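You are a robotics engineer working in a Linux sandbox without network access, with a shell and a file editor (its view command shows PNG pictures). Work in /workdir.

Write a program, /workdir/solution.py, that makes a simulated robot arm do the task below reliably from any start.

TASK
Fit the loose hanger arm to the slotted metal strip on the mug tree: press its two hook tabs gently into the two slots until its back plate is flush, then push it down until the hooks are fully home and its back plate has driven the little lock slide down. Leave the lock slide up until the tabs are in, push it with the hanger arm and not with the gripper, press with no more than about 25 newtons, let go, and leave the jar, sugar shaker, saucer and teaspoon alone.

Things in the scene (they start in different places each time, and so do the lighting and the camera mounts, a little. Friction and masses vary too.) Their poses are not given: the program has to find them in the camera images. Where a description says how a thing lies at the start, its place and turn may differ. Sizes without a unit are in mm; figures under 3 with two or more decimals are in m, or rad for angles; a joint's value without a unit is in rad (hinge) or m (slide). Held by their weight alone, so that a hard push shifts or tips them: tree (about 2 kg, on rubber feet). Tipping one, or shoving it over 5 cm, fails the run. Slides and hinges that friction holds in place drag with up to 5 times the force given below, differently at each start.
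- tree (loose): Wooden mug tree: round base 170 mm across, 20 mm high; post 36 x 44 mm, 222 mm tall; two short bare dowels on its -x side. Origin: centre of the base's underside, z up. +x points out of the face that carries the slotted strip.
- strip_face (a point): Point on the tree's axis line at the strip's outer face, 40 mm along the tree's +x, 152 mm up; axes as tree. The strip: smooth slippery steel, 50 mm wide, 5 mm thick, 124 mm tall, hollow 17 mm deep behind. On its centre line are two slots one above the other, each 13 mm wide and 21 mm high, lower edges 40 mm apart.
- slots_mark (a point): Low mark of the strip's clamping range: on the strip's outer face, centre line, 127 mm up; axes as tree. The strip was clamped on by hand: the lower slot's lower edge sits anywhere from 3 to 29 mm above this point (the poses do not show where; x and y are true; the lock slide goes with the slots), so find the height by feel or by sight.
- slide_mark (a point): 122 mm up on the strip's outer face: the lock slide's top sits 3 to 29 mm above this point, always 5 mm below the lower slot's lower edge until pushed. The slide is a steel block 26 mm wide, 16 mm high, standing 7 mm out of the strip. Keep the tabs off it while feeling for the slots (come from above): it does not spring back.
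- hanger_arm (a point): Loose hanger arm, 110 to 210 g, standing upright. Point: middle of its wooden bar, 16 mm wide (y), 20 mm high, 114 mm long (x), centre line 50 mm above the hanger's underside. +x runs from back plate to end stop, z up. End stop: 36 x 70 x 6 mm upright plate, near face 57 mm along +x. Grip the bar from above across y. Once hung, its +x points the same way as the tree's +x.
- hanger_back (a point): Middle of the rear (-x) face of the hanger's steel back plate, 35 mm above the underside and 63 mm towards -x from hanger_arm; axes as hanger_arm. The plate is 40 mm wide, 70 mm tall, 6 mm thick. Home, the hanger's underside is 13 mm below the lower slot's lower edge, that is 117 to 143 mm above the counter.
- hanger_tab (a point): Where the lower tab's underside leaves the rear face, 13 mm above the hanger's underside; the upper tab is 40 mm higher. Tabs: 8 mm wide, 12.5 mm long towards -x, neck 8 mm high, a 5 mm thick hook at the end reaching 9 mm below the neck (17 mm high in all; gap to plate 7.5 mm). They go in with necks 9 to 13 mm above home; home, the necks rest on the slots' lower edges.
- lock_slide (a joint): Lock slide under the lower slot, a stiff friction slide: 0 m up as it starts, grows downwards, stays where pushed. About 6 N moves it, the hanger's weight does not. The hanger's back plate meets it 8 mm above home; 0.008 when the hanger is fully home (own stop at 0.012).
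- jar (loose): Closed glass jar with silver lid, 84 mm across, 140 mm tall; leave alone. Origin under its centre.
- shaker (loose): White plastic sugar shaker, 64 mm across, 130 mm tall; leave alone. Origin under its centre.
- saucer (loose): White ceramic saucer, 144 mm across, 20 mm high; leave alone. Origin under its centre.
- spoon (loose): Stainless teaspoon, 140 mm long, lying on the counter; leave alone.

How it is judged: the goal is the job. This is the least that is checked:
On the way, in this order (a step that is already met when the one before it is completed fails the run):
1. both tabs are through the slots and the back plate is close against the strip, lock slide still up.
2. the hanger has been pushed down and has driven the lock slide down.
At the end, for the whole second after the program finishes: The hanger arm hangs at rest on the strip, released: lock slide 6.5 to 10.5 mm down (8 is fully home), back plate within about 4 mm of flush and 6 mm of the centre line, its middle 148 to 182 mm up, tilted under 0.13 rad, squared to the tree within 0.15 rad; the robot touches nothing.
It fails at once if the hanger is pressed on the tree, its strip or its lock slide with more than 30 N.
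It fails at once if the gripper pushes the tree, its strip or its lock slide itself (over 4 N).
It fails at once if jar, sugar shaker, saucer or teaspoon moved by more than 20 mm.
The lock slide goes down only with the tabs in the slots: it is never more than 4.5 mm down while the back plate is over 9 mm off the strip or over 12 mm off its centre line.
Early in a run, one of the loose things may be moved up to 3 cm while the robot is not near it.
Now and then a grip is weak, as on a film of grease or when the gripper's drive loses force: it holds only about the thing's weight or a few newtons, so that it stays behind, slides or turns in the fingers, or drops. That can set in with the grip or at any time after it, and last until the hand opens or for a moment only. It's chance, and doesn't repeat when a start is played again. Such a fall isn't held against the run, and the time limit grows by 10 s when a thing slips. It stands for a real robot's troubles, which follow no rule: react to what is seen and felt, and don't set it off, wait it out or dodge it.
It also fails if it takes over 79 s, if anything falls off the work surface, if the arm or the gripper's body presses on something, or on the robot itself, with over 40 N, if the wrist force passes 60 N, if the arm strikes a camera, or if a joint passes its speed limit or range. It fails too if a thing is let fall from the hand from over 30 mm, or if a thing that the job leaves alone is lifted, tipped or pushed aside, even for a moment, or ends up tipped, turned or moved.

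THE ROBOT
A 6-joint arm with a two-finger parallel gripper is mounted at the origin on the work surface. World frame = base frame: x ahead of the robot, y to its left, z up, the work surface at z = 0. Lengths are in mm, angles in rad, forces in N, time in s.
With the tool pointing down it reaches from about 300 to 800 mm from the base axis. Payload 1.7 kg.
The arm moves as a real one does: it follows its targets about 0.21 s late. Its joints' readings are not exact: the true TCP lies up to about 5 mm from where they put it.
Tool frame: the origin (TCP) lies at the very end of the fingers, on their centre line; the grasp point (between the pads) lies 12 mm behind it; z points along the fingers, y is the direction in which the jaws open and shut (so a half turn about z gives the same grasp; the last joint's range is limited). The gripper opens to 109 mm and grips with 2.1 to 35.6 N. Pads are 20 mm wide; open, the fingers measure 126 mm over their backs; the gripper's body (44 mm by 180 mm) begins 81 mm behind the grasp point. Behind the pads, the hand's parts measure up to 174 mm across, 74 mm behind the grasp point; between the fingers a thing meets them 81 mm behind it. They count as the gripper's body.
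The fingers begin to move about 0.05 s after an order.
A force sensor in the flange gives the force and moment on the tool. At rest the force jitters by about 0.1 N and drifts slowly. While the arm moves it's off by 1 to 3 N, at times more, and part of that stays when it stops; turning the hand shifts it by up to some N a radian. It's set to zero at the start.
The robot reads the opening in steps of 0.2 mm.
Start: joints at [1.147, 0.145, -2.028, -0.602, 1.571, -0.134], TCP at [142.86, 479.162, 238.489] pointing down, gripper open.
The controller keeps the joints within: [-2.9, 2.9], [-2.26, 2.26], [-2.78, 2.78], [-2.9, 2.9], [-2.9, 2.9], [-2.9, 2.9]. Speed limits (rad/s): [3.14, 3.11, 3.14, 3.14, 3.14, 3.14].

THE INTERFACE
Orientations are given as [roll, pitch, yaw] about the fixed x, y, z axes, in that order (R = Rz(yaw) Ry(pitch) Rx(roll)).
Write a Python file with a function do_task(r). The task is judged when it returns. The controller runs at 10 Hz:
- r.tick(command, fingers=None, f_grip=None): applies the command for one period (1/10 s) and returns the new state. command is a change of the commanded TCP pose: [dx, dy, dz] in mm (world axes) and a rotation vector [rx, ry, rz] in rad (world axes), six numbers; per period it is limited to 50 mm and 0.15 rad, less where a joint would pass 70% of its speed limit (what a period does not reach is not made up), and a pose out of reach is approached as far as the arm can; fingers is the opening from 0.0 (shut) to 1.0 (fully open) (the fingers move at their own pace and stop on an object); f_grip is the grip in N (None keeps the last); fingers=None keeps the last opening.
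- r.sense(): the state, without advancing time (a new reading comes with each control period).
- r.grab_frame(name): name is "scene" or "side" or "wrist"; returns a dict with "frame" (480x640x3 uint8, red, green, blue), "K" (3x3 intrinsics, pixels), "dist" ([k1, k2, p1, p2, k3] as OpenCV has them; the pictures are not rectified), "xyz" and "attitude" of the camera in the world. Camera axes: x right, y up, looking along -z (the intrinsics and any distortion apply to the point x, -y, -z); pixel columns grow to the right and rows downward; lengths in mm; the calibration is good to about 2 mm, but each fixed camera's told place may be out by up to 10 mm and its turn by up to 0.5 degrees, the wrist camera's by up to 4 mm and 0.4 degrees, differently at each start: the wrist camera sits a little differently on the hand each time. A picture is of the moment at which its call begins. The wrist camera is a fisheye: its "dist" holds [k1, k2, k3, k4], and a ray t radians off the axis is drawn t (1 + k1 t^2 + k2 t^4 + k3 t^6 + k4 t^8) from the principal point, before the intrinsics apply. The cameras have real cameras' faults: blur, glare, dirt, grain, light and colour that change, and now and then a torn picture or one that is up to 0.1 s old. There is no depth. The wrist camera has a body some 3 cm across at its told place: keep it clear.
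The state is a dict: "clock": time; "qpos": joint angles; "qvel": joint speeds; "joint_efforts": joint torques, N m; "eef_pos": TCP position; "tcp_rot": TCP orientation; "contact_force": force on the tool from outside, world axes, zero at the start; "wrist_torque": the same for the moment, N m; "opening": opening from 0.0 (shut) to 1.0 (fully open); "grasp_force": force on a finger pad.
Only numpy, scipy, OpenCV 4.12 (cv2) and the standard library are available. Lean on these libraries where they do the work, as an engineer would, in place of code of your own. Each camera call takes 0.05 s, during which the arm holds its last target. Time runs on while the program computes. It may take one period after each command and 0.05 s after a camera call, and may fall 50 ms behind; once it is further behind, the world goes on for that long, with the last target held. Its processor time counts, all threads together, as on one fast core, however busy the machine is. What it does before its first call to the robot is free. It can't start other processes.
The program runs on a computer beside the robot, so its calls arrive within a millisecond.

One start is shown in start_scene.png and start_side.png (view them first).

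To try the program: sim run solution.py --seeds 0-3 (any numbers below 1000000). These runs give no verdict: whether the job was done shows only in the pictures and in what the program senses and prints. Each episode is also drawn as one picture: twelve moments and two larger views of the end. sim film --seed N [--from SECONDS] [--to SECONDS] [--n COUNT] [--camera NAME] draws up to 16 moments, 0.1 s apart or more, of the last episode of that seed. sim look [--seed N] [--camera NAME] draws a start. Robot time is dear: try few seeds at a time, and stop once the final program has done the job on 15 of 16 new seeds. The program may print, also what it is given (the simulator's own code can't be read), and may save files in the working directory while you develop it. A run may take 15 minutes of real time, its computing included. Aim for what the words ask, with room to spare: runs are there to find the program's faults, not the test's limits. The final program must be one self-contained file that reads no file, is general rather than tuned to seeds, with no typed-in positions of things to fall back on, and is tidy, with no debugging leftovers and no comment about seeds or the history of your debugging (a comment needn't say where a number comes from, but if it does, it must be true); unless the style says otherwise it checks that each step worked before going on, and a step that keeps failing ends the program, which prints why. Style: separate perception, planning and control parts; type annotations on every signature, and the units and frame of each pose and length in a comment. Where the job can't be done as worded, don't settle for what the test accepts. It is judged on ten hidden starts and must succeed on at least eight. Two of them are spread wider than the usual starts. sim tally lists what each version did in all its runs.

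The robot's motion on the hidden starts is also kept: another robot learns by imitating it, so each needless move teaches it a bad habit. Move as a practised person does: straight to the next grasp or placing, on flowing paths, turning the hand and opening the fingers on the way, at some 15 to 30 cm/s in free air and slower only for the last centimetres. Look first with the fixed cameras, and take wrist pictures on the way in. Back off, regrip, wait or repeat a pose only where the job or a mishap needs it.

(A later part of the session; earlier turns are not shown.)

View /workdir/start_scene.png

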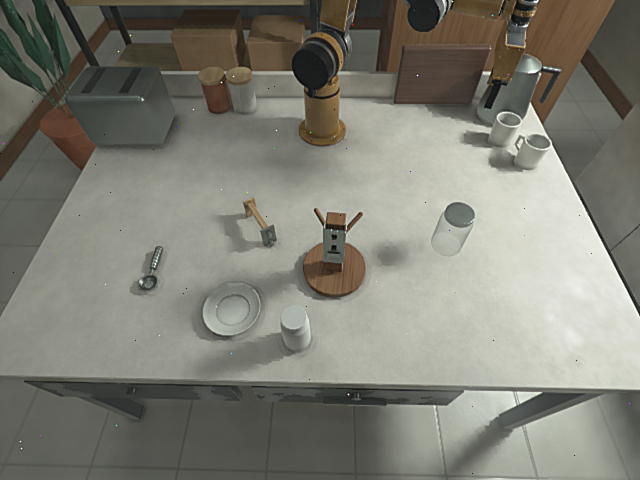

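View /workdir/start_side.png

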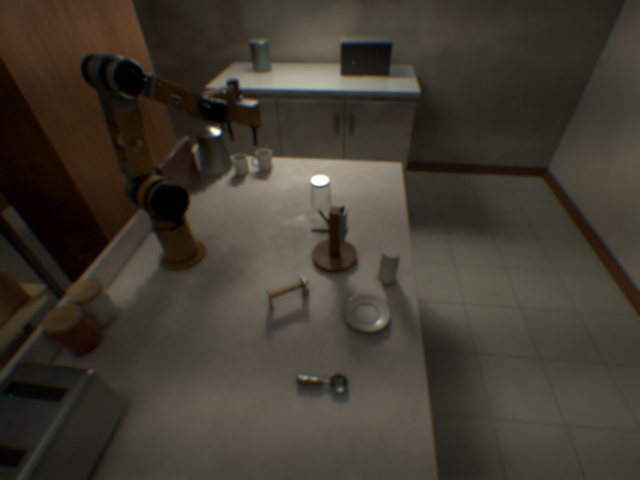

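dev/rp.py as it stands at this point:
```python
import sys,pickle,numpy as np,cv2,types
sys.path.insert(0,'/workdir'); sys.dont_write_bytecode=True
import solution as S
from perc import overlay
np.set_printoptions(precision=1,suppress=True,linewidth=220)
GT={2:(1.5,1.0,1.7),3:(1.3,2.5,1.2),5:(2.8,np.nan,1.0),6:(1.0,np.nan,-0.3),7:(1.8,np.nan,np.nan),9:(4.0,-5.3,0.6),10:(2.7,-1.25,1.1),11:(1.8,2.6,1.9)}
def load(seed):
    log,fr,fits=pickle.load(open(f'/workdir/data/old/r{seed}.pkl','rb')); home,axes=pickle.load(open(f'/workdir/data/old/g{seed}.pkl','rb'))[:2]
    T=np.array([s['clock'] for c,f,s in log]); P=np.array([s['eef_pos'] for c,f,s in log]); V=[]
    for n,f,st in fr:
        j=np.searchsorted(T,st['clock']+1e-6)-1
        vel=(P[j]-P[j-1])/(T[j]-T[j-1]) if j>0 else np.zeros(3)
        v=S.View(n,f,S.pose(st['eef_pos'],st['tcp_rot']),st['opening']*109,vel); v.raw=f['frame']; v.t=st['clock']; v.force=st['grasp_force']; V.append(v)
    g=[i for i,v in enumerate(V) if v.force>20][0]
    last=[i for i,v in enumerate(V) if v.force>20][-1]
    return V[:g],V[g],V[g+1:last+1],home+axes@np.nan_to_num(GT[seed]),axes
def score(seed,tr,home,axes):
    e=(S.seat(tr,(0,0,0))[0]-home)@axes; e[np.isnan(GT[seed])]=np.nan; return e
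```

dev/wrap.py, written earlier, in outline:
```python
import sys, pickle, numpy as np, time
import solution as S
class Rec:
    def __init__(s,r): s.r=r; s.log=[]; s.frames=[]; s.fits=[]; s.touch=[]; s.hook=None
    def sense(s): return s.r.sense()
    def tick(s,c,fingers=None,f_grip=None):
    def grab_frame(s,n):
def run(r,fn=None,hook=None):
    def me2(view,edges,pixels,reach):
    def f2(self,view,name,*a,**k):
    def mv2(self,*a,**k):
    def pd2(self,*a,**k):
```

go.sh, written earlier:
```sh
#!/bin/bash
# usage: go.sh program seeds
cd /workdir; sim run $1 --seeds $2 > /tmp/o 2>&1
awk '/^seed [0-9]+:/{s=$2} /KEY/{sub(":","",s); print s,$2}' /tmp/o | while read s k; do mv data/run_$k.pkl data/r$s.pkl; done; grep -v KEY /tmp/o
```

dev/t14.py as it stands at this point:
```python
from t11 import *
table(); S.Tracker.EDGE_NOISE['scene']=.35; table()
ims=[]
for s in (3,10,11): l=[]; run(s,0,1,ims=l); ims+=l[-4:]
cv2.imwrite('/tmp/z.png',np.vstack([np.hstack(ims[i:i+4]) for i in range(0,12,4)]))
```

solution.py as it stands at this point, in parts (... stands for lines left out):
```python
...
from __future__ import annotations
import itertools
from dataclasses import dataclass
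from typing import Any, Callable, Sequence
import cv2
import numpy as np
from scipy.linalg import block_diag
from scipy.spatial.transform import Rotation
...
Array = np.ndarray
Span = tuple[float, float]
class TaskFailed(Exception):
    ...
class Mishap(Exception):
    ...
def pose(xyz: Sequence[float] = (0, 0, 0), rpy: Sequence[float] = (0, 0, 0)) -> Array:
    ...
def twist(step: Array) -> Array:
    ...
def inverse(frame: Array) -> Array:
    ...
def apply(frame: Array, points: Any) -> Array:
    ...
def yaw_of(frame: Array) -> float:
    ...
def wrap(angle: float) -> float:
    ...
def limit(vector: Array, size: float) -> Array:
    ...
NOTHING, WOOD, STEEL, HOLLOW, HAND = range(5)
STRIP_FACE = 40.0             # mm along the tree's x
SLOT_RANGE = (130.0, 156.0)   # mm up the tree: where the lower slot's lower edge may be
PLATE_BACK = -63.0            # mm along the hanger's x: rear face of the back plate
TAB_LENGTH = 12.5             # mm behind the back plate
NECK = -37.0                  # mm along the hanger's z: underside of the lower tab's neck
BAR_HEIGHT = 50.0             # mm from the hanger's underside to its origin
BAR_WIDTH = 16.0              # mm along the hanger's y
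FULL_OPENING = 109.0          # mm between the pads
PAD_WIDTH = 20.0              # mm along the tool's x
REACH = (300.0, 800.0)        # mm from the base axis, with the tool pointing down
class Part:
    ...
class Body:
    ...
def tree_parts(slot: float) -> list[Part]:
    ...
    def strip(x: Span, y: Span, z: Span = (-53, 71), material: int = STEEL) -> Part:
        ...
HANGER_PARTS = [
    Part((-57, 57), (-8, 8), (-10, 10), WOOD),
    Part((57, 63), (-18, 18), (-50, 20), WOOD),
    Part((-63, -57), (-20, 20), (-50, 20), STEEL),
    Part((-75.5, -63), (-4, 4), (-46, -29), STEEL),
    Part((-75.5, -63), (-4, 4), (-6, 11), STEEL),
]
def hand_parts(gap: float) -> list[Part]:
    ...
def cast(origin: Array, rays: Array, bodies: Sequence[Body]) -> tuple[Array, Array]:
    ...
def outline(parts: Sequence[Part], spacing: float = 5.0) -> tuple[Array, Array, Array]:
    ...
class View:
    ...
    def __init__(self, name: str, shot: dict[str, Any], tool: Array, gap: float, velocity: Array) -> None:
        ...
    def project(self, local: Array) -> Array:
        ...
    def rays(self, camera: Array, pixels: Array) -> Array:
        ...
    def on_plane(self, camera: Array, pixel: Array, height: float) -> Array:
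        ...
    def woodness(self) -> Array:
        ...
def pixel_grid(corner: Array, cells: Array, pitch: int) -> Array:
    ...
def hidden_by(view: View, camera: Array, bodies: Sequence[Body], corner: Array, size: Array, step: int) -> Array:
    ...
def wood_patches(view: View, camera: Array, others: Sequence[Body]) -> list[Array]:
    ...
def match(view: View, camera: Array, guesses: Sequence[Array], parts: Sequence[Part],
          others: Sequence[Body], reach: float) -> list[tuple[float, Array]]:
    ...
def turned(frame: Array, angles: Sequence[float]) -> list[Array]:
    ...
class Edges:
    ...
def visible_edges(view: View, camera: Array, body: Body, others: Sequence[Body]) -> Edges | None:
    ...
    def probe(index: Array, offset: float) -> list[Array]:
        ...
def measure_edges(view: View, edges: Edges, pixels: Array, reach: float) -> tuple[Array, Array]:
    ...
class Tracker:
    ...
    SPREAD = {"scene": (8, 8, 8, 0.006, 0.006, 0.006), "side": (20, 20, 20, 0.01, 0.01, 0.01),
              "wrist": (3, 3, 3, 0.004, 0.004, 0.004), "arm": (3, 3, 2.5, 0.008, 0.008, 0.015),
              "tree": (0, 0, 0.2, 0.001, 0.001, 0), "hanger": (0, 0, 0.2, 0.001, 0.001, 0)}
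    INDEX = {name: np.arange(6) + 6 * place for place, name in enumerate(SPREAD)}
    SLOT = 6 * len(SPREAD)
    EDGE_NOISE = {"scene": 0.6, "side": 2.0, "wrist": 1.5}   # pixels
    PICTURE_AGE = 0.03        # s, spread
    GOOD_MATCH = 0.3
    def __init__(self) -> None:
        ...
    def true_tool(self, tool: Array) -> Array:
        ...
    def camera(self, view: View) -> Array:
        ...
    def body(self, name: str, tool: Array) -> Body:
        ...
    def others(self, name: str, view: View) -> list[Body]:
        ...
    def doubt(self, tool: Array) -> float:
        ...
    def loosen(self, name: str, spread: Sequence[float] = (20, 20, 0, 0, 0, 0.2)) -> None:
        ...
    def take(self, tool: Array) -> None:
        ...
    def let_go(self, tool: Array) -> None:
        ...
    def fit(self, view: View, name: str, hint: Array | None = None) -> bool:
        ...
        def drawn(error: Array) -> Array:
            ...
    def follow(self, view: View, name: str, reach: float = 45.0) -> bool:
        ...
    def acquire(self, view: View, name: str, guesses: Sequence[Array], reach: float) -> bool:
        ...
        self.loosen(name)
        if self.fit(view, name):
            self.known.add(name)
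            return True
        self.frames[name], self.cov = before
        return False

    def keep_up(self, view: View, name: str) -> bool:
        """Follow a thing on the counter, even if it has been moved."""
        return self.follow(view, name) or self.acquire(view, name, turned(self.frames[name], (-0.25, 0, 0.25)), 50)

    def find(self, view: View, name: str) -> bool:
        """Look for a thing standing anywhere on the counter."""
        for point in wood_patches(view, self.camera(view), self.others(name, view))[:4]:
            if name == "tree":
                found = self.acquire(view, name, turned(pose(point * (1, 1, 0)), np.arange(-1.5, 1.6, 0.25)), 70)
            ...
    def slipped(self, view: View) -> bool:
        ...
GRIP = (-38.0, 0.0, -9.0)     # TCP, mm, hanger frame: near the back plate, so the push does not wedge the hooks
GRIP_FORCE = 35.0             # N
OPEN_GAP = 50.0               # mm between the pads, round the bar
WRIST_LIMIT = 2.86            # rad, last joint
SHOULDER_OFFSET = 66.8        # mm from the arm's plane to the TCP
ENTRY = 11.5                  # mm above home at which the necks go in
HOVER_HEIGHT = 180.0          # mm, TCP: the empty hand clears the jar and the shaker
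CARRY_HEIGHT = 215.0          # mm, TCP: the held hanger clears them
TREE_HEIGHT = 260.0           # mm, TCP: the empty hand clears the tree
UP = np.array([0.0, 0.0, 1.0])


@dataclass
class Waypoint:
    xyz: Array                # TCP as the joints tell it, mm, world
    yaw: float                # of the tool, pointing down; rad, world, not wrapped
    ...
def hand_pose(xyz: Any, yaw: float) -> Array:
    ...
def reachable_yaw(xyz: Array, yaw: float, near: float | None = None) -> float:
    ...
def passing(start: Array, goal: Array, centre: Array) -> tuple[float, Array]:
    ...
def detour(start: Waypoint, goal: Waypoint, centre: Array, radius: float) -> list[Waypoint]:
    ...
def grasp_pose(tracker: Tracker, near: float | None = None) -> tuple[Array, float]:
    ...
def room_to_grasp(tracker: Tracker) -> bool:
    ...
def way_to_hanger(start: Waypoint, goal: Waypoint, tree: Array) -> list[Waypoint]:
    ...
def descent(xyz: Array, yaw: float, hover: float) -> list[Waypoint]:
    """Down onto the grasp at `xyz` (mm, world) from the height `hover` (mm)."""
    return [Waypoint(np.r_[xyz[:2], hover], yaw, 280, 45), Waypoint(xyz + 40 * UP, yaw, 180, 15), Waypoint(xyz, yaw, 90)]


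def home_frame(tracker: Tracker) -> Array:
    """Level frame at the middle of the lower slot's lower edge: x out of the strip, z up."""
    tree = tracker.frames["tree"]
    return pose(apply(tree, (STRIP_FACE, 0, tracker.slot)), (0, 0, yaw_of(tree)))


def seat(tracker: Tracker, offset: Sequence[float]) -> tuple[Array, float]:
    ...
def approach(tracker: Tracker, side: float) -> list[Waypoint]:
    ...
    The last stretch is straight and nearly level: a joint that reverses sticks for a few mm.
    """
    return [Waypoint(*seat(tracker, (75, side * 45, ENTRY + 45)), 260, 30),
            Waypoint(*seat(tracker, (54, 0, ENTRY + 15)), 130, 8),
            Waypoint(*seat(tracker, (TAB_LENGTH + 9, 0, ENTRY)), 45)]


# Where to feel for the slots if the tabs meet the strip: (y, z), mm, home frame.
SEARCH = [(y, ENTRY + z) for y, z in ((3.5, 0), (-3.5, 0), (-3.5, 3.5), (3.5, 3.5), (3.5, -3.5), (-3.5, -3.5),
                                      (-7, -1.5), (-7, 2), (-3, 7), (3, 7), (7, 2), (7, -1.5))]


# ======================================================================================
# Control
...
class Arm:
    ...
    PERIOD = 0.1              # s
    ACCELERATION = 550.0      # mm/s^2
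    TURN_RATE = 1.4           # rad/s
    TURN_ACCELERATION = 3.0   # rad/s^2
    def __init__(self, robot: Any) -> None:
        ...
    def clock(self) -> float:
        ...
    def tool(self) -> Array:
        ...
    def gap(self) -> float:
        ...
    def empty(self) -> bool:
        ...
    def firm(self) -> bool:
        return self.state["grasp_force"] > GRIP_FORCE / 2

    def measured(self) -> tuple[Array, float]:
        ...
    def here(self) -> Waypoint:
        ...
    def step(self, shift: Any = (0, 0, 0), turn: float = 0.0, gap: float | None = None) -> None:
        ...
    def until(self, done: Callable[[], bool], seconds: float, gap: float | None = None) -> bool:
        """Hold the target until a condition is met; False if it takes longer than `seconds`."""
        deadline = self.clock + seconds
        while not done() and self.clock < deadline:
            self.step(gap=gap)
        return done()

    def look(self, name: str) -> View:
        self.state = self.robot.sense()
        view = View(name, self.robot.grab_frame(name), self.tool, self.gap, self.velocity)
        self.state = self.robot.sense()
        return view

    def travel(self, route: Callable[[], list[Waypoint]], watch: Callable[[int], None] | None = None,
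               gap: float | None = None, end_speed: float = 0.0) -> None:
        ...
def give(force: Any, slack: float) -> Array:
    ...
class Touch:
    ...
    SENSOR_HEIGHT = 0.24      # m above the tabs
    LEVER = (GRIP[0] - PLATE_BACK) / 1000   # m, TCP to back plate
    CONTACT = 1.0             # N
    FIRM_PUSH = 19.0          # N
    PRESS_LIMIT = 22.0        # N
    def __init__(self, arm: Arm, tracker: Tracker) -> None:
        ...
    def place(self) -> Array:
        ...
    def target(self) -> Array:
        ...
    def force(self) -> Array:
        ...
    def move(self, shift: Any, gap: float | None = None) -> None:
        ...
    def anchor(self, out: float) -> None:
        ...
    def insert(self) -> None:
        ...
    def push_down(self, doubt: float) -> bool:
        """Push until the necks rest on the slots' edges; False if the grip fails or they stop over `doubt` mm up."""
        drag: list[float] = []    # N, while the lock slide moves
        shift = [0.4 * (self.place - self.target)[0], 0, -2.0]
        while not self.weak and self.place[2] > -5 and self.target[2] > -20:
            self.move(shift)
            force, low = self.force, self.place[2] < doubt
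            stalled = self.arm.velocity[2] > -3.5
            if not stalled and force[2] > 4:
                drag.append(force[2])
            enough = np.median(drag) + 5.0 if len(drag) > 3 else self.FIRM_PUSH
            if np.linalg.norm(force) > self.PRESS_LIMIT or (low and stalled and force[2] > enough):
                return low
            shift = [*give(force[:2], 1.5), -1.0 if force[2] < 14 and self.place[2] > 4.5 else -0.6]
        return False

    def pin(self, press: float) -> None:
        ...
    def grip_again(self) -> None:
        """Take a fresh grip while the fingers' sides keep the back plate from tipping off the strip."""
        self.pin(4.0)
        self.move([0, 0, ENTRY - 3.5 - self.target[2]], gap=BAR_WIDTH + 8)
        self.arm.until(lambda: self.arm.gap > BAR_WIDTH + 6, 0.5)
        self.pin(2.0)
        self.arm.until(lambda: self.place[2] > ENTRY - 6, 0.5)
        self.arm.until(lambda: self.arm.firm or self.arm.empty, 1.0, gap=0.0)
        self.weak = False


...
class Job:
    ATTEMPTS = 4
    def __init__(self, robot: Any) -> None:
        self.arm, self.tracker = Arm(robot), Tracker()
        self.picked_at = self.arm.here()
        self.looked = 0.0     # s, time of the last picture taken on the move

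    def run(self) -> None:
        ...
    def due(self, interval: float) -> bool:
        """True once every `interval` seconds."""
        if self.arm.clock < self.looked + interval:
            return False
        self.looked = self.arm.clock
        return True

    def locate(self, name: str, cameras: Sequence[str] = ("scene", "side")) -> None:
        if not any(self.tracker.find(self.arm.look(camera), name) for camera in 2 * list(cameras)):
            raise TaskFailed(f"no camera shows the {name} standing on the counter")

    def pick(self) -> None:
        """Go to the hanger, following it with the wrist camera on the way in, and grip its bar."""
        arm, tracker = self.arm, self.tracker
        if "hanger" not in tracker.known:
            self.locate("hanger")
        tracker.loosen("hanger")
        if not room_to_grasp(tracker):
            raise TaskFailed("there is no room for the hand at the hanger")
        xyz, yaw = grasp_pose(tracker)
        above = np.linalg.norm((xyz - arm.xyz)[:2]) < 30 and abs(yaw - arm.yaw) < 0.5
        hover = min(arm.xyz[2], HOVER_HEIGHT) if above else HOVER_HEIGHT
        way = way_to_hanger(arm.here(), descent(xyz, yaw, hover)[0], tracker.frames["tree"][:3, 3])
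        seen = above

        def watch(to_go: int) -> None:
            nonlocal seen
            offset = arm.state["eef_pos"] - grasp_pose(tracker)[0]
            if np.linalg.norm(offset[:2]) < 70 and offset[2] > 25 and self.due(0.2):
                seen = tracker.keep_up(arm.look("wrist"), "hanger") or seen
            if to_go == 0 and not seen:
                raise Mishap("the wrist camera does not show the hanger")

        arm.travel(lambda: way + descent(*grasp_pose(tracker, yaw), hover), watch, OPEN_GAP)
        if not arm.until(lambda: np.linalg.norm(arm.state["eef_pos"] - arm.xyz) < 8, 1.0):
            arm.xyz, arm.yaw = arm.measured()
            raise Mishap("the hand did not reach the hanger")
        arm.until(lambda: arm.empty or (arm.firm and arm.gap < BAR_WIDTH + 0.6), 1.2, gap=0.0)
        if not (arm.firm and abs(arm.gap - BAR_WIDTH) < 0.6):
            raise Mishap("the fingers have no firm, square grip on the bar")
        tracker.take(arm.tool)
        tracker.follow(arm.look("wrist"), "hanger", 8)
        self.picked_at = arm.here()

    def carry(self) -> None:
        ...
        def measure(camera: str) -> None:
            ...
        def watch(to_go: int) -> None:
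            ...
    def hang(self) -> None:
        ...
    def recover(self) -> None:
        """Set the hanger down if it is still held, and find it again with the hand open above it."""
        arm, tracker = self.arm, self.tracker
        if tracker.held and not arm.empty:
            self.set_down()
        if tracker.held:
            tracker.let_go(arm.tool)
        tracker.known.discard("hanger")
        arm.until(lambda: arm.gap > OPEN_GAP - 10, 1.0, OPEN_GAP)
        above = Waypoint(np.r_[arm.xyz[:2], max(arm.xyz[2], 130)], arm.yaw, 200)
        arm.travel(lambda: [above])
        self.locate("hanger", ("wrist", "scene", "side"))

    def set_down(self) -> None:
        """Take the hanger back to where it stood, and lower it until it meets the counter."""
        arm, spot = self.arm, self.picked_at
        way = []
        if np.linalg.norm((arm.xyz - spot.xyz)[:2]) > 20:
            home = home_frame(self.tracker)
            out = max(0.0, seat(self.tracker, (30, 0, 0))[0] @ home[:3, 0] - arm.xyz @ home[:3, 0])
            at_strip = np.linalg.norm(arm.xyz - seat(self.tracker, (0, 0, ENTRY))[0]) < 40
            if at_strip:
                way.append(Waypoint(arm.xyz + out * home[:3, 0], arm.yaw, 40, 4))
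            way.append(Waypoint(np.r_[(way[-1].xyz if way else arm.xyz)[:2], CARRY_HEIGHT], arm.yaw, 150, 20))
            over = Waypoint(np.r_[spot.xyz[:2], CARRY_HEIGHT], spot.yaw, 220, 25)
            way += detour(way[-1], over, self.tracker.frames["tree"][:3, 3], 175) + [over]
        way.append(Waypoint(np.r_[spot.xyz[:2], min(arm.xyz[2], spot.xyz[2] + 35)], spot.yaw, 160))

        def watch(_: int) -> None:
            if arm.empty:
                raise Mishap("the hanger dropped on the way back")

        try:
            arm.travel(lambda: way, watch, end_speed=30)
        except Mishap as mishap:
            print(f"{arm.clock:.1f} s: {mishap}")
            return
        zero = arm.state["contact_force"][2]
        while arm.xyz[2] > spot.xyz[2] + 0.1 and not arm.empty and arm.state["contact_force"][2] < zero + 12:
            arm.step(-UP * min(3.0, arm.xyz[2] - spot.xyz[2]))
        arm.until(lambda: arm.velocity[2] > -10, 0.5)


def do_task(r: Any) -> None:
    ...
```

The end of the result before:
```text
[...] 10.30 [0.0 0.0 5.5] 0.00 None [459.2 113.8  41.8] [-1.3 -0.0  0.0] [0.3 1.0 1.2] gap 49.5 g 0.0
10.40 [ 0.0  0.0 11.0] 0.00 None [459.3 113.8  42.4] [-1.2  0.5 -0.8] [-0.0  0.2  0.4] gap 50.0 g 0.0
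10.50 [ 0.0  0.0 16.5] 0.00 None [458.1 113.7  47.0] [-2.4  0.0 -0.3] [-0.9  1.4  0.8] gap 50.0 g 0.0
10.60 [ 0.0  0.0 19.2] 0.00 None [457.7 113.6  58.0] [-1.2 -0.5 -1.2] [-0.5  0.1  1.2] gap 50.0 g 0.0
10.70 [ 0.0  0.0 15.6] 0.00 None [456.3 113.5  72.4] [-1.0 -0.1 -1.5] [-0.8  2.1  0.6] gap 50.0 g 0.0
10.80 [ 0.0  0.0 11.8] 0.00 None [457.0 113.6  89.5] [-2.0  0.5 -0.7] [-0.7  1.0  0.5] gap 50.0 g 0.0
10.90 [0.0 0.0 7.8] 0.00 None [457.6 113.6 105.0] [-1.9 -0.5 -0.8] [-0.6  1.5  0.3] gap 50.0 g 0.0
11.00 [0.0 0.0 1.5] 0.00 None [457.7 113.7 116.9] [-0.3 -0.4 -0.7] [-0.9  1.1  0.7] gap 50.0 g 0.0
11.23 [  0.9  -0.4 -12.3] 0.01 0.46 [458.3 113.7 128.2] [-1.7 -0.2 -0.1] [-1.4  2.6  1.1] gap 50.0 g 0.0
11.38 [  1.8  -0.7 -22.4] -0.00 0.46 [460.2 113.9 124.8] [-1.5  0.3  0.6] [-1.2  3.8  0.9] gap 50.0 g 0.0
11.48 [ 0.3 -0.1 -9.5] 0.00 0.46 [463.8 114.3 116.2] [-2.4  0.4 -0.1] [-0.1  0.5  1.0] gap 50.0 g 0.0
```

```bash
cd /workdir/dev; ls; cat t16.py
```

```text
cap.py
ex1.py
ex2.py
fits.py
go.sh
gt.py
h_carry.py
h_regrip.py
lib.py
log.py
mont.py
perc.py
raw.py
rp.py
t1.py
t10.py
t11.py
t12.py
t13.py
t14.py
t15.py
t16.py
t2.py
t3.py
t4.py
t5.py
t6.py
t7.py
t8.py
t9.py
touch.py
v1.py
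v2.py
wrap.py
zoom.py
from rp import *
import time
for s in range(16):
    d=pickle.load(open(f'../data/s{s}.pkl','rb')); st=d['state']; tool=S.pose(st['eef_pos'],st['tcp_rot']); o=[]
    for k,n in ((0,'scene'),(1,'side')):
        t0=time.process_time(); v=S.View(n,d['frames'][k][1],tool,109,np.zeros(3)); tr=S.Tracker(); a=tr.find(v,'tree'); b=tr.find(v,'hanger')
        o+=[n,a,b,tr.frames['tree'][:2,3],round(np.degrees(S.yaw_of(tr.frames['tree']))),round(tr.slot),tr.frames['hanger'][:2,3],round(np.degrees(S.yaw_of(tr.frames['hanger']))),f'{time.process_time()-t0:.2f}s']
    print(s,*o)
```

```bash
cd /workdir/dev; cat > top.py <<'E'
from rp import *
import cv2
ims=[]
for s in range(16):
    d=pickle.load(open(f'../data/s{s}.pkl','rb')); st=d['state']; tool=S.pose(st['eef_pos'],st['tcp_rot'])
    v=S.View('scene',d['frames'][0][1],tool,109,np.zeros(3)); tr=S.Tracker(); tr.find(v,'tree'); tr.find(v,'hanger')
    T=tr.frames['tree']; u,w=np.meshgrid(np.arange(-400,400,2.),np.arange(-200,400,2.))
    P=S.apply(T,np.stack([w,u,0*u],-1)); px=v.project(S.apply(S.inverse(tr.camera(v)),P)).astype(np.float32)
    im=cv2.remap(d['frames'][0][1]['frame'][...,::-1].copy(),px,None,1)
    cv2.rectangle(im,(190,120),(210,100+110),(0,0,255),1); cv2.circle(im,(200,100),42,(0,255,0)); cv2.putText(im,str(s),(3,15),0,.6,(0,0,255))
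    ims.append(im)
cv2.imwrite('/tmp/z.png',np.vstack([np.hstack(ims[i:i+4]) for i in range(0,16,4)]))
E
python3 top.py
```

View /tmp/z.png

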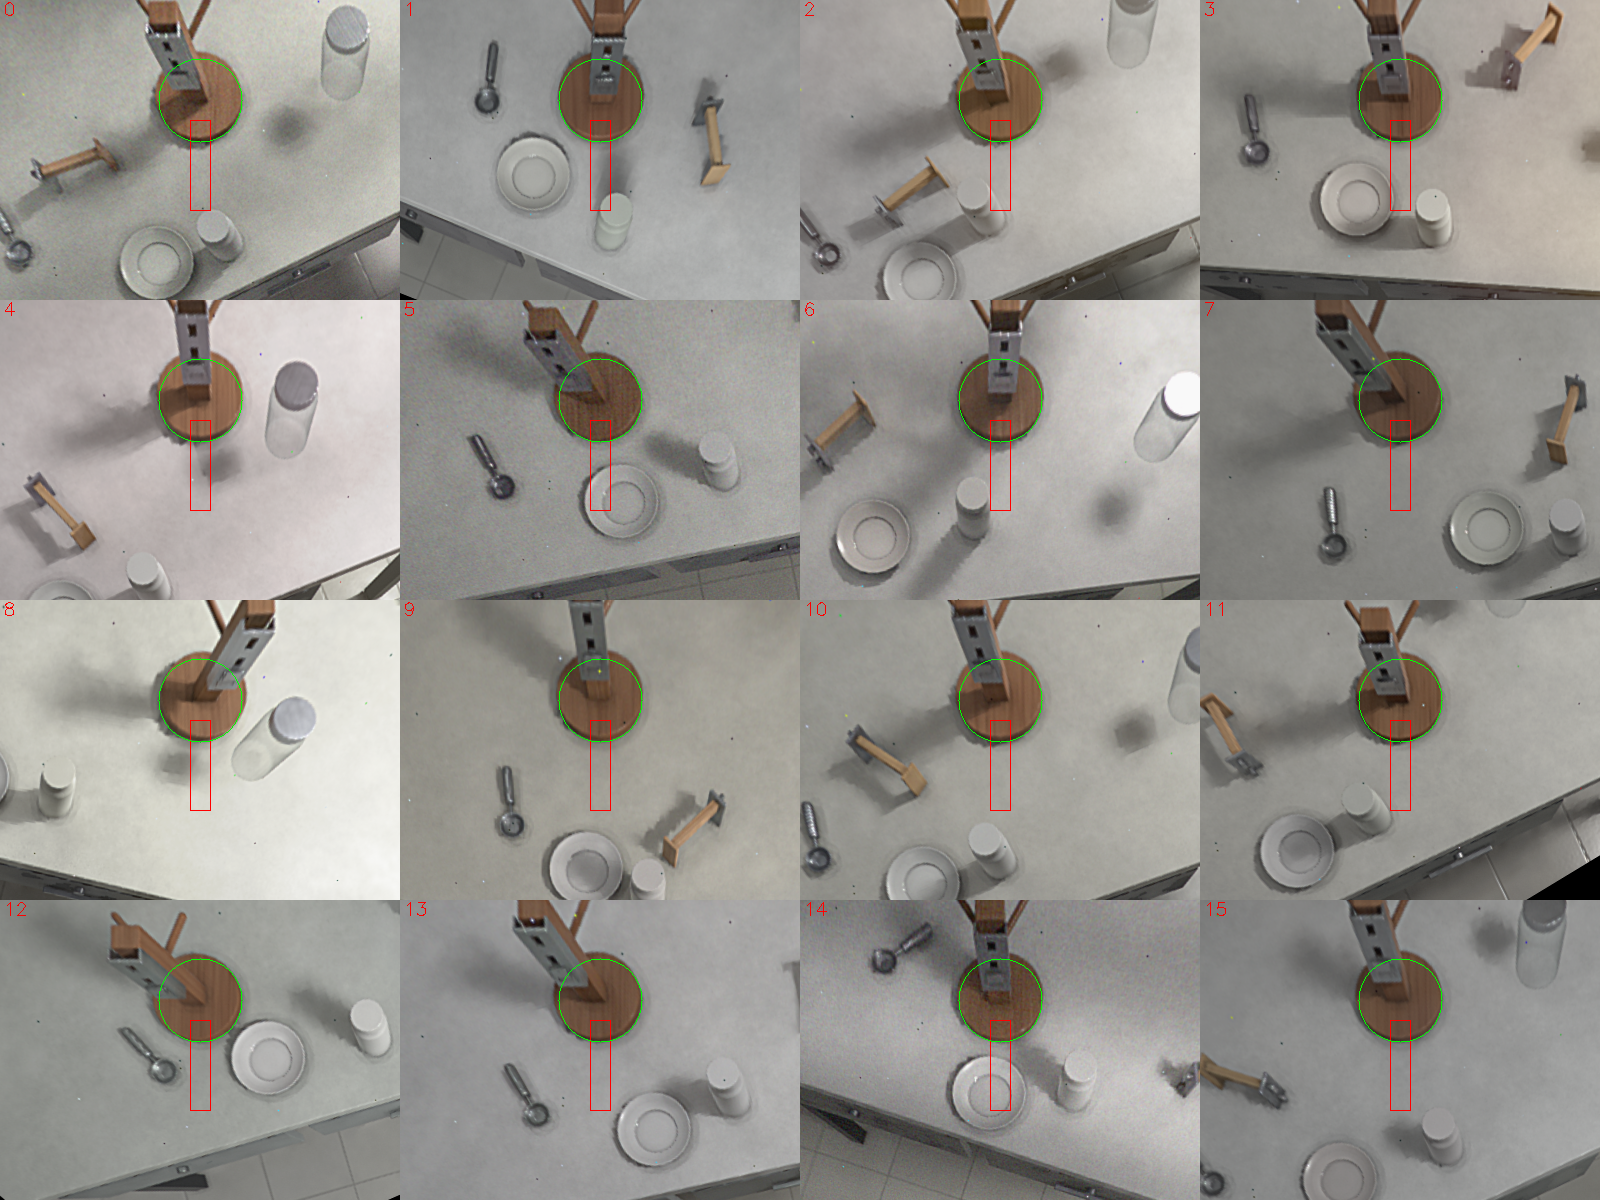

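```bash
cd /workdir; python3 - <<'E'
s=open('solution.py').read()
def rep(a,b):
    global s
    assert s.count(a)==1,(s.count(a),a)
    s=s.replace(a,b)
rep('return self.state["grasp_force"] > GRIP_FORCE / 2','return self.state["grasp_force"] > 0.8 * GRIP_FORCE')
rep('''        shift = [0.4 * (self.place - self.target)[0], 0, -2.0]
''','''        shift = [0.2 * (self.place - self.target)[0], 0, -2.0]
''')
rep('''            shift = [*give(force[:2], 1.5), -1.0 if''','''            slack = 1.5 if force[2] > 4 else 6.0      # the load will bend the arm away from the strip
            shift = [*give(force[:2], slack), -1.0 if''')
rep('''    def keep_up(self, view: View, name: str) -> bool:
        """Follow a thing on the counter, even if it has been moved."""
        return self.follow(view, name) or self.acquire(view, name, turned(self.frames[name], (-0.25, 0, 0.25)), 50)
''','''    def find_near(self, view: View, name: str, frame: Array) -> bool:
        """Look for a thing standing on the counter roughly at the pose `frame`."""
        return self.acquire(view, name, turned(frame, (-0.25, 0, 0.25)), 50)

    def keep_up(self, view: View, name: str) -> bool:
        """Follow a thing on the counter, even if it has been moved."""
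        return self.follow(view, name) or self.find_near(view, name, self.frames[name])
''')
rep('''    return [Waypoint(np.r_[xyz[:2], hover], yaw, 280, 45), Waypoint(xyz + 40 * UP, yaw, 180, 15), Waypoint(xyz, yaw, 90)]
''','''    return [Waypoint(np.r_[xyz[:2], hover], yaw, 280, 45),
            Waypoint(np.r_[xyz[:2], min(hover, xyz[2] + 40)], yaw, 180, 15),
            Waypoint(xyz, yaw, 90)]


def over_grasp(tracker: Tracker, hand: Waypoint) -> bool:
    """Whether the open hand can go straight to the grasp."""
    xyz, yaw = grasp_pose(tracker, hand.yaw)
    return np.linalg.norm((xyz - hand.xyz)[:2]) < 10 and abs(yaw - hand.yaw) < 0.2
''')
rep('''        tracker.loosen("hanger")
        if not room_to_grasp(tracker):
            raise TaskFailed("there is no room for the hand at the hanger")
        xyz, yaw = grasp_pose(tracker)
        above = np.linalg.norm((xyz - arm.xyz)[:2]) < 30 and abs(yaw - arm.yaw) < 0.5
        hover = min(arm.xyz[2], HOVER_HEIGHT) if above else HOVER_HEIGHT
        way = way_to_hanger(arm.here(), descent(xyz, yaw, hover)[0], tracker.frames["tree"][:3, 3])
        seen = above
''','''        if not room_to_grasp(tracker):
            raise TaskFailed("there is no room for the hand at the hanger")
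        seen = over_grasp(tracker, arm.here())
        xyz, yaw = grasp_pose(tracker, arm.yaw if seen else None)
        if seen:
            way, hover = [], arm.xyz[2]
        else:
            tracker.loosen("hanger")
            hover = HOVER_HEIGHT
            way = way_to_hanger(arm.here(), descent(xyz, yaw, hover)[0], tracker.frames["tree"][:3, 3])
''')
rep('''        arm.travel(lambda: way + descent(*grasp_pose(tracker, yaw), hover), watch, OPEN_GAP)
''','''        arm.travel(lambda: way + descent(*grasp_pose(tracker, yaw), hover), watch, OPEN_GAP)
        self.picked_at, self.stood = arm.here(), tracker.frames["hanger"]
''')
rep('''        tracker.follow(arm.look("wrist"), "hanger", 8)
        self.picked_at = arm.here()
''','''        tracker.follow(arm.look("wrist"), "hanger", 8)
''')
rep('''        self.picked_at = self.arm.here()
''','''        self.picked_at = self.arm.here()
        self.stood = pose((0, 0, BAR_HEIGHT))   # the hanger's pose (mm, world) when it was picked
''')
rep('''        above = Waypoint(np.r_[arm.xyz[:2], max(arm.xyz[2], 130)], arm.yaw, 200)
        arm.travel(lambda: [above])
        self.locate("hanger", ("wrist", "scene", "side"))
''','''        astride = arm.xyz[2] < self.picked_at.xyz[2] + 15
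        if astride and tracker.find_near(arm.look("wrist"), "hanger", self.stood) and over_grasp(tracker, arm.here()):
            return
        above = Waypoint(np.r_[arm.xyz[:2], max(arm.xyz[2], HOVER_HEIGHT)], arm.yaw, 220)
        arm.travel(lambda: [above])
        if "hanger" not in tracker.known:
            self.locate("hanger", ("wrist", "scene", "side") * 4)
''')
rep('''    def locate(self, name: str, cameras: Sequence[str] = ("scene", "side")) -> None:
        if not any(self.tracker.find(self.arm.look(camera), name) for camera in 2 * list(cameras)):
''','''    def locate(self, name: str, cameras: Sequence[str] = ("scene", "scene", "scene", "side", "side")) -> None:
        """Find a thing on the counter, trying the cameras in turn."""
        if not any(self.tracker.find(self.arm.look(camera), name) for camera in cameras):
''')
rep('''        zero = arm.state["contact_force"][2]
        while arm.xyz[2] > spot.xyz[2] + 0.1 and not arm.empty and arm.state["contact_force"][2] < zero + 12:
            arm.step(-UP * min(3.0, arm.xyz[2] - spot.xyz[2]))
        arm.until(lambda: arm.velocity[2] > -10, 0.5)
''','''        # If the hanger has turned in the fingers, its end stop lands first and the last stretch levels it.
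        zero = arm.state["contact_force"][2]
        while arm.state["eef_pos"][2] > spot.xyz[2] + 4 and arm.state["contact_force"][2] < zero + 10 and not arm.empty:
            if arm.xyz[2] < spot.xyz[2] - 2:
                break
            arm.step(-UP * np.clip((arm.xyz[2] - spot.xyz[2]) / 4, 1.0, 4.0))
''')
open('solution.py','w').write(s)
E
sed -n '/^class Job/,$p' solution.py
```

```text
class Job:
    ATTEMPTS = 4

    def __init__(self, robot: Any) -> None:
        self.arm, self.tracker = Arm(robot), Tracker()
        self.picked_at = self.arm.here()
        self.stood = pose((0, 0, BAR_HEIGHT))   # the hanger's pose (mm, world) when it was picked
        self.looked = 0.0     # s, time of the last picture taken on the move

    def run(self) -> None:
        self.locate("tree")
        for _ in range(self.ATTEMPTS):
            try:
                self.pick()
                self.carry()
                self.hang()
                return
            except Mishap as mishap:
                print(f"{self.arm.clock:.1f} s: {mishap}")
                self.recover()
        raise TaskFailed(f"{self.ATTEMPTS} grasps all went wrong")

    def due(self, interval: float) -> bool:
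        """True once every `interval` seconds."""
        if self.arm.clock < self.looked + interval:
            return False
        self.looked = self.arm.clock
        return True

    def locate(self, name: str, cameras: Sequence[str] = ("scene", "scene", "scene", "side", "side")) -> None:
        """Find a thing on the counter, trying the cameras in turn."""
        if not any(self.tracker.find(self.arm.look(camera), name) for camera in cameras):
            raise TaskFailed(f"no camera shows the {name} standing on the counter")

    def pick(self) -> None:
        """Go to the hanger, following it with the wrist camera on the way in, and grip its bar."""
        arm, tracker = self.arm, self.tracker
        if "hanger" not in tracker.known:
            self.locate("hanger")
        if not room_to_grasp(tracker):
            raise TaskFailed("there is no room for the hand at the hanger")
        seen = over_grasp(tracker, arm.here())
        xyz, yaw = grasp_pose(tracker, arm.yaw if seen else None)
        if seen:
            way, hover = [], arm.xyz[2]
        else:
            tracker.loosen("hanger")
            hover = HOVER_HEIGHT
            way = way_to_hanger(arm.here(), descent(xyz, yaw, hover)[0], tracker.frames["tree"][:3, 3])

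        def watch(to_go: int) -> None:
            nonlocal seen
            offset = arm.state["eef_pos"] - grasp_pose(tracker)[0]
            if np.linalg.norm(offset[:2]) < 70 and offset[2] > 25 and self.due(0.2):
                seen = tracker.keep_up(arm.look("wrist"), "hanger") or seen
            if to_go == 0 and not seen:
                raise Mishap("the wrist camera does not show the hanger")

        arm.travel(lambda: way + descent(*grasp_pose(tracker, yaw), hover), watch, OPEN_GAP)
        self.picked_at, self.stood = arm.here(), tracker.frames["hanger"]
        if not arm.until(lambda: np.linalg.norm(arm.state["eef_pos"] - arm.xyz) < 8, 1.0):
            arm.xyz, arm.yaw = arm.measured()
            raise Mishap("the hand did not reach the hanger")
        arm.until(lambda: arm.empty or (arm.firm and arm.gap < BAR_WIDTH + 0.6), 1.2, gap=0.0)
        if not (arm.firm and abs(arm.gap - BAR_WIDTH) < 0.6):
            raise Mishap("the fingers have no firm, square grip on the bar")
        tracker.take(arm.tool)
        tracker.follow(arm.look("wrist"), "hanger", 8)

    def carry(self) -> None:
        """Bring the hanger to the slots, measuring it against the tree on the way in."""
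        arm, tracker = self.arm, self.tracker
        tree = tracker.frames["tree"]
        side = np.sign(apply(inverse(tree), arm.xyz)[1])
        lift = Waypoint(np.r_[arm.xyz[:2], CARRY_HEIGHT], arm.yaw, 220, 50)
        way = [lift] + detour(lift, approach(tracker, side)[0], tree[:3, 3], 175)
        tracker.loosen("tree", (15, 15, 0, 0, 0, 0.1))
        tracker.loosen("arm", (6, 6, 0.5, 0.002, 0.002, 0.003))
        cameras, tree_seen = itertools.cycle(("scene", "wrist", "scene")), False

        def measure(camera: str) -> None:
            view = arm.look(camera)
            if camera == "wrist":
                tracker.follow(view, "tree")
                if tracker.slipped(view):
                    raise Mishap("the hanger has slipped in the fingers")
            tracker.follow(view, "hanger", 8 if camera == "wrist" else 30)

        def watch(to_go: int) -> None:
            nonlocal tree_seen
            if not arm.firm:
                raise Mishap("the hanger slipped out of the fingers" if arm.empty else "the grip has gone weak")
            xyz, yaw = arm.measured()
            goal = approach(tracker, side)[-1]
            if not tree_seen and xyz[2] > 120:
                tree_seen = tracker.keep_up(arm.look("scene"), "tree") or to_go < 2
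            elif to_go < 3 and np.linalg.norm(xyz - goal.xyz) < 170 and abs(yaw - goal.yaw) < 0.5:
                measure(next(cameras))
            if to_go == 0:
                for camera in ("wrist", "scene", "side") * 3:
                    if tracker.doubt(arm.tool) < 3.0:
                        return
                    measure(camera)
                raise Mishap("the cameras cannot place the hanger against the strip")

        arm.travel(lambda: way + approach(tracker, side), watch, end_speed=20)

    def hang(self) -> None:
        """Insert the tabs, push the hanger home, let go, and see that it hangs."""
        arm, tracker = self.arm, self.tracker
        touch = Touch(arm, tracker)
        touch.insert()
        for attempt in range(self.ATTEMPTS):
            # After a fresh grip there is no telling how far the lock slide had gone already.
            if touch.push_down(doubt=4.0 if attempt == 0 else np.inf):
                break
            print(f"{arm.clock:.1f} s: the push did not take the hanger home")
            touch.grip_again()
        else:
            raise TaskFailed("the fingers keep slipping on the bar")

        touch.move([0, 0, touch.place[2] - touch.target[2]], gap=OPEN_GAP)
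        arm.until(lambda: arm.gap > BAR_WIDTH + 8, 1.0)
        tracker.let_go(hand_pose(touch.home, arm.yaw))
        clear = Waypoint(arm.xyz + 70 * UP, arm.yaw, 160)
        arm.travel(lambda: [clear])
        tracker.loosen("hanger", (3, 2, 3, 0.02, 0.05, 0.03))
        if not any(tracker.follow(arm.look(camera), "hanger", 8) for camera in ("wrist", "scene", "side") * 2):
            raise TaskFailed("the hanger was pushed home, but no camera shows it hanging")

    def recover(self) -> None:
        """Set the hanger down if it is still held, and find it again with the hand open above it."""
        arm, tracker = self.arm, self.tracker
        if tracker.held and not arm.empty:
            self.set_down()
        if tracker.held:
            tracker.let_go(arm.tool)
        tracker.known.discard("hanger")
        arm.until(lambda: arm.gap > OPEN_GAP - 10, 1.0, OPEN_GAP)
        astride = arm.xyz[2] < self.picked_at.xyz[2] + 15
        if astride and tracker.find_near(arm.look("wrist"), "hanger", self.stood) and over_grasp(tracker, arm.here()):
            return
        above = Waypoint(np.r_[arm.xyz[:2], max(arm.xyz[2], HOVER_HEIGHT)], arm.yaw, 220)
        arm.travel(lambda: [above])
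        if "hanger" not in tracker.known:
            self.locate("hanger", ("wrist", "scene", "side") * 4)

    def set_down(self) -> None:
        """Take the hanger back to where it stood, and lower it until it meets the counter."""
        arm, spot = self.arm, self.picked_at
        way = []
        if np.linalg.norm((arm.xyz - spot.xyz)[:2]) > 20:
            home = home_frame(self.tracker)
            out = max(0.0, seat(self.tracker, (30, 0, 0))[0] @ home[:3, 0] - arm.xyz @ home[:3, 0])
            at_strip = np.linalg.norm(arm.xyz - seat(self.tracker, (0, 0, ENTRY))[0]) < 40
            if at_strip:
                way.append(Waypoint(arm.xyz + out * home[:3, 0], arm.yaw, 40, 4))
            way.append(Waypoint(np.r_[(way[-1].xyz if way else arm.xyz)[:2], CARRY_HEIGHT], arm.yaw, 150, 20))
            over = Waypoint(np.r_[spot.xyz[:2], CARRY_HEIGHT], spot.yaw, 220, 25)
            way += detour(way[-1], over, self.tracker.frames["tree"][:3, 3], 175) + [over]
        way.append(Waypoint(np.r_[spot.xyz[:2], min(arm.xyz[2], spot.xyz[2] + 35)], spot.yaw, 160))

        def watch(_: int) -> None:
            if arm.empty:
                raise Mishap("the hanger dropped on the way back")

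        try:
            arm.travel(lambda: way, watch, end_speed=30)
        except Mishap as mishap:
            print(f"{arm.clock:.1f} s: {mishap}")
            return
        # If the hanger has turned in the fingers, its end stop lands first and the last stretch levels it.
        zero = arm.state["contact_force"][2]
        while arm.state["eef_pos"][2] > spot.xyz[2] + 4 and arm.state["contact_force"][2] < zero + 10 and not arm.empty:
            if arm.xyz[2] < spot.xyz[2] - 2:
                break
            arm.step(-UP * np.clip((arm.xyz[2] - spot.xyz[2]) / 4, 1.0, 4.0))


def do_task(r: Any) -> None:
    """Hang the hanger arm on the mug tree; print why if that cannot be done."""
    try:
        Job(r).run()
        print("The hanger arm is home.")
    except TaskFailed as reason:
        print(f"Stopped: {reason}.")
```

```bash
cd /workdir; python3 - <<'E'
s=open('solution.py').read()
def rep(a,b):
    global s
    assert s.count(a)==1,(s.count(a),a)
    s=s.replace(a,b)
rep('''# Where to feel for the slots if''','''def way_back(tracker: Tracker, hand: Waypoint, spot: Waypoint) -> list[Waypoint]:
    """With a hanger that may be sagging in the fingers, back to just over the grasp at `spot`."""
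    way: list[Waypoint] = []
    if np.linalg.norm((hand.xyz - spot.xyz)[:2]) > 20:
        outward, xyz, height = home_frame(tracker)[:3, 0], hand.xyz, CARRY_HEIGHT + 30
        offset = xyz - seat(tracker, (0, 0, ENTRY))[0]
        if np.linalg.norm(offset) < 28:       # draw the tabs out of the slots first
            xyz = xyz + (32 - offset @ outward) * outward
            way.append(Waypoint(xyz, hand.yaw, 40, 4))
        way.append(Waypoint(np.r_[xyz[:2], height], hand.yaw, 150, 35))
        over = Waypoint(np.r_[spot.xyz[:2], height], spot.yaw, 220, 35)
        way += detour(way[-1], over, tracker.frames["tree"][:3, 3], TREE_BERTH) + [over]
    return way + [Waypoint(np.r_[spot.xyz[:2], min(hand.xyz[2], spot.xyz[2] + 45)], spot.yaw, 180)]


# Where to feel for the slots if''')
rep('''UP = np.array''','''TREE_BERTH = 175.0            # mm from the tree's axis, TCP: the held hanger clears it whichever way it points
UP = np.array''')
a=s.index('class Job:'); b=s.index('def do_task')
s=s[:a]+'''class Job:
    """The steps of the job, each checked before the next, and what to do when one goes wrong."""
    ATTEMPTS = 4

    def __init__(self, robot: Any) -> None:
        self.arm, self.tracker = Arm(robot), Tracker()
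        self.picked_at = self.arm.here()        # the hand at the last grasp
        self.stood = np.eye(4)                  # the hanger's pose at the last grasp, mm, world
        self.looked = 0.0                       # s, time of the last picture taken on the move

    def run(self) -> None:
        self.locate("tree")
        for _ in range(self.ATTEMPTS):
            try:
                self.pick()
                self.carry()
                self.hang()
                return
            except Mishap as mishap:
                print(f"{self.arm.clock:.1f} s: {mishap}")
                self.recover()
        raise TaskFailed(f"{self.ATTEMPTS} grasps all went wrong")

    def due(self, interval: float) -> bool:
        """True once every `interval` seconds."""
        if self.arm.clock < self.looked + interval:
            return False
        self.looked = self.arm.clock
        return True

    def locate(self, name: str, cameras: Sequence[str] = ("scene", "scene", "scene", "side", "side")) -> None:
        """Find a thing on the counter, trying the cameras in turn."""
        if not any(self.tracker.find(self.arm.look(camera), name) for camera in cameras):
            raise TaskFailed(f"no camera shows the {name} standing on the counter")

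    def check_grip(self, view: View | None = None) -> None:
        """Raise a mishap if the fingers' force, or a wrist view, shows that the hanger is no longer held fast."""
        if not self.arm.firm:
            raise Mishap("the hanger slipped out of the fingers" if self.arm.empty else "the grip has gone weak")
        if view and self.tracker.slipped(view):
            raise Mishap("the hanger has slipped in the fingers")

    def pick(self) -> None:
        """Go to the hanger, following it with the wrist camera on the way in, and grip its bar."""
        arm, tracker = self.arm, self.tracker
        if "hanger" not in tracker.known:
            self.locate("hanger")
        if not room_to_grasp(tracker):
            raise TaskFailed("there is no room for the hand at the hanger")
        seen = over_grasp(tracker, arm.here())
        xyz, yaw = grasp_pose(tracker, arm.yaw if seen else None)
        if seen:
            way, hover = [], arm.xyz[2]
        else:
            tracker.loosen("hanger")
            hover = HOVER_HEIGHT
            way = way_to_hanger(arm.here(), descent(xyz, yaw, hover)[0], tracker.frames["tree"][:3, 3])

        def watch(to_go: int) -> None:
            nonlocal seen
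            offset = arm.state["eef_pos"] - grasp_pose(tracker)[0]
            if np.linalg.norm(offset[:2]) < 70 and offset[2] > 25 and self.due(0.2):
                seen = tracker.keep_up(arm.look("wrist"), "hanger") or seen
            if to_go == 0 and not seen:
                raise Mishap("the wrist camera does not show the hanger")

        arm.travel(lambda: way + descent(*grasp_pose(tracker, yaw), hover), watch, OPEN_GAP)
        self.picked_at, self.stood = arm.here(), tracker.frames["hanger"]
        if not arm.until(lambda: np.linalg.norm(arm.state["eef_pos"] - arm.xyz) < 8, 1.0):
            arm.xyz, arm.yaw = arm.measured()
            raise Mishap("the hand did not reach the hanger")
        if not arm.close():
            raise Mishap("the fingers have no firm, square grip on the bar")
        tracker.take(arm.tool)
        tracker.follow(arm.look("wrist"), "hanger", 8)
        self.check_grip()

    def carry(self) -> None:
        """Bring the hanger to the slots, measuring it against the tree on the way in."""
        arm, tracker = self.arm, self.tracker
        tree = tracker.frames["tree"]
        side = np.sign(apply(inverse(tree), arm.xyz)[1])
        lift = Waypoint(np.r_[arm.xyz[:2], CARRY_HEIGHT], arm.yaw, 220, 50)
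        way = [lift] + detour(lift, approach(tracker, side)[0], tree[:3, 3], TREE_BERTH)
        tracker.loosen("tree", (15, 15, 0, 0, 0, 0.1))
        tracker.loosen("arm", (6, 6, 0.5, 0.002, 0.002, 0.003))
        cameras, spare_looks = itertools.cycle(("scene", "wrist", "scene")), ["side", "scene", "wrist"] * 2
        tree_seen, self.looked = False, arm.clock

        def measure(camera: str) -> None:
            view = arm.look(camera)
            if camera == "wrist":
                self.check_grip(view)
                tracker.follow(view, "tree")
            tracker.follow(view, "hanger", 8 if camera == "wrist" else 30)

        def watch(to_go: int) -> None:
            nonlocal tree_seen
            self.check_grip()
            xyz, yaw = arm.measured()
            goal = approach(tracker, side)[-1]
            if not tree_seen and xyz[2] > 120:
                tree_seen = tracker.keep_up(arm.look("scene"), "tree") or to_go < 2
            elif to_go < 3 and np.linalg.norm(xyz - goal.xyz) < 170 and abs(yaw - goal.yaw) < 0.5:
                measure(next(cameras))
            elif self.due(0.5):
                self.check_grip(arm.look("wrist"))
            while to_go == 0 and spare_looks and tracker.doubt(arm.tool) > 3.0:
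                measure(spare_looks.pop())
            if to_go == 0 and tracker.doubt(arm.tool) > 6.0:
                raise Mishap("the cameras cannot place the hanger against the strip")

        arm.travel(lambda: way + approach(tracker, side), watch, end_speed=20)

    def hang(self) -> None:
        """Insert the tabs, push the hanger home, let go, and see that it hangs."""
        arm, tracker = self.arm, self.tracker
        touch = Touch(arm, tracker)
        touch.insert()
        for attempt in range(self.ATTEMPTS):
            # After a fresh grip there is no telling how far the lock slide had gone already.
            if touch.push_down(doubt=4.0 if attempt == 0 else np.inf):
                break
            print(f"{arm.clock:.1f} s: the push did not take the hanger home")
            touch.grip_again()
        else:
            raise TaskFailed("the fingers keep slipping on the bar")

        touch.move([0, 0, touch.place[2] - touch.target[2]], gap=OPEN_GAP)
        arm.until(lambda: arm.gap > BAR_WIDTH + 8, 1.0)
        tracker.let_go(hand_pose(touch.home, arm.yaw))
        clear = Waypoint(arm.xyz + 70 * UP, arm.yaw, 160)
        arm.travel(lambda: [clear])
        tracker.loosen("hanger", (3, 2, 3, 0.02, 0.05, 0.03))
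        if not any(tracker.follow(arm.look(camera), "hanger", 8) for camera in ("wrist", "scene", "side") * 2):
            raise TaskFailed("the hanger was pushed home, but no camera shows it hanging")

    def recover(self) -> None:
        """Set the hanger down if it is still held, open the hand and find the hanger again."""
        arm, tracker = self.arm, self.tracker
        if tracker.held:
            try:
                self.set_down()
            except Mishap as mishap:
                print(f"{arm.clock:.1f} s: {mishap}")
            tracker.let_go(arm.tool)
        tracker.known.discard("hanger")
        arm.until(lambda: arm.gap > OPEN_GAP - 10, 1.0, OPEN_GAP)
        at_spot = np.linalg.norm((arm.xyz - self.picked_at.xyz)[:2]) < 20 and self.stood[2, 3] > 0
        if at_spot and tracker.find_near(arm.look("wrist"), "hanger", self.stood) and over_grasp(tracker, arm.here()):
            return
        by_tree = np.linalg.norm((arm.xyz - tracker.frames["tree"][:3, 3])[:2]) < TREE_BERTH
        above = Waypoint(np.r_[arm.xyz[:2], max(arm.xyz[2], TREE_HEIGHT if by_tree else HOVER_HEIGHT)], arm.yaw, 220)
        arm.travel(lambda: [above])
        if "hanger" not in tracker.known:
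            self.locate("hanger", ("wrist", "scene", "side") * 4)

    def set_down(self) -> None:
        """Take the hanger, unless it has dropped, back to where it stood and lower it onto the counter."""
        arm, level = self.arm, self.picked_at.xyz[2]
        if arm.empty:
            return

        def watch(_: int) -> None:
            if arm.empty:
                raise Mishap("the hanger dropped on the way back")

        way = way_back(self.tracker, arm.here(), self.picked_at)
        arm.travel(lambda: way, watch, end_speed=40)
        # If the hanger has turned in the fingers, its end stop lands first and the last stretch levels it.
        landed = arm.state["contact_force"][2] + 10
        while arm.xyz[2] > level - 2 and arm.state["eef_pos"][2] > level + 4 and arm.state["contact_force"][2] < landed:
            arm.step(-UP * np.clip((arm.xyz[2] - level) / 4, 1.0, 5.0))


'''+s[b:]
rep('''    def look(self, name: str) -> View:''','''    def close(self) -> bool:
        """Close the fingers; True if they grip the bar firmly and squarely."""
        self.until(lambda: self.gap < BAR_WIDTH + 0.6, 1.2, gap=0.0)
        return self.until(lambda: self.firm, 0.15) and abs(self.gap - BAR_WIDTH) < 0.6

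    def look(self, name: str) -> View:''')
rep('''        self.arm.until(lambda: self.arm.firm or self.arm.empty, 1.0, gap=0.0)
        self.weak = False
''','''        self.weak = not self.arm.close()
''')
open('solution.py','w').write(s)
E
cat > dev/h_grease.py <<'E'
"""Emulates a slip that the finger force does not show, from shortly after the grip until the hand opens."""
import sys; sys.path.insert(0,'/workdir/dev'); sys.dont_write_bytecode=True
import wrap
from wrap import S
st={'on':False,'done':False,'t':None}
firm=S.Arm.firm.fget
S.Arm.firm=property(lambda a: firm(a) or (st['on'] and not a.empty))
def hook(R,fingers,f):
    s=R.sense()
    if st['t'] is None and s['grasp_force']>30: st['t']=s['clock']
    if not st['done'] and st['t']: st['on']=True; st['done']=True; print('weak at',s['clock'])
    if st['on'] and fingers is not None and fingers>0.18: st['on']=False
    return fingers,(2.1 if st['on'] else f)
def do_task(r): wrap.run(r,hook=hook)
E
python3 - <<'E'
s=open('/workdir/dev/wrap.py').read()
s=s.replace("    try:\n        (fn or","""    ma=S.match; sl=S.Tracker.slipped; marg=[]
    def sl2(self,view):
        sc=[]
        def m2(*a,**k):
            o=ma(*a,**k); sc.append(o[0][0]); return o
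        S.match=m2
        try: return sl(self,view)
        finally: S.match=ma; marg.append(f'{sc[0]:.2f}/{sc[1]:.2f}')
    S.Tracker.slipped=sl2
    try:
        (fn or""").replace("        key=int(","""        print('in place/moved',*marg)
        tr=[f[4]['tree'][:2,3] for f in R.fits if f[1]=='tree' and f[2]]; print('tree shift',tr[-1]-tr[0],'fits',sum(f[2] for f in R.fits),'of',len(R.fits),'doubt',round([f[6] for f in R.fits if f[7]][-1],1) if any(f[7] for f in R.fits) else None)
        key=int(""")
open('/workdir/dev/wrap.py','w').write(s)
E
dev/go.sh dev/h_grease.py 0
```

```text
seed 0: ran (18.86 s, 0.06 s of it while the program computed)
  peaks (forces smoothed over 0.04 s; joint_speed as a share of its limit): {'wrist_N': 15.83, 'joint_speed': 0.5}
  printed:
    weak at 5.0583
    5.6 s: the hanger has slipped in the fingers
    insert 12.7-14.6s flush [ 0.   0.  11.5] max |F| on the way [0.2 0.1 0.6]
    push ends 16.5s at [0.4 0.6 0.8] F [-1.  -4.5 17.9] slide met at z 8.8 drag 12.2
    The hanger arm is home.
    in place/moved 0.39/0.46 0.52/0.56 0.53/0.53 0.53/0.45 0.31/0.24 0.23/0.16 0.14/0.15 0.18/0.20 0.20/0.21
    tree shift [2.6 2.4] fits 28 of 28 doubt 1.4
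seed 0 drawn, picture: /workdir/pics/film_42_0.png
1 run
```

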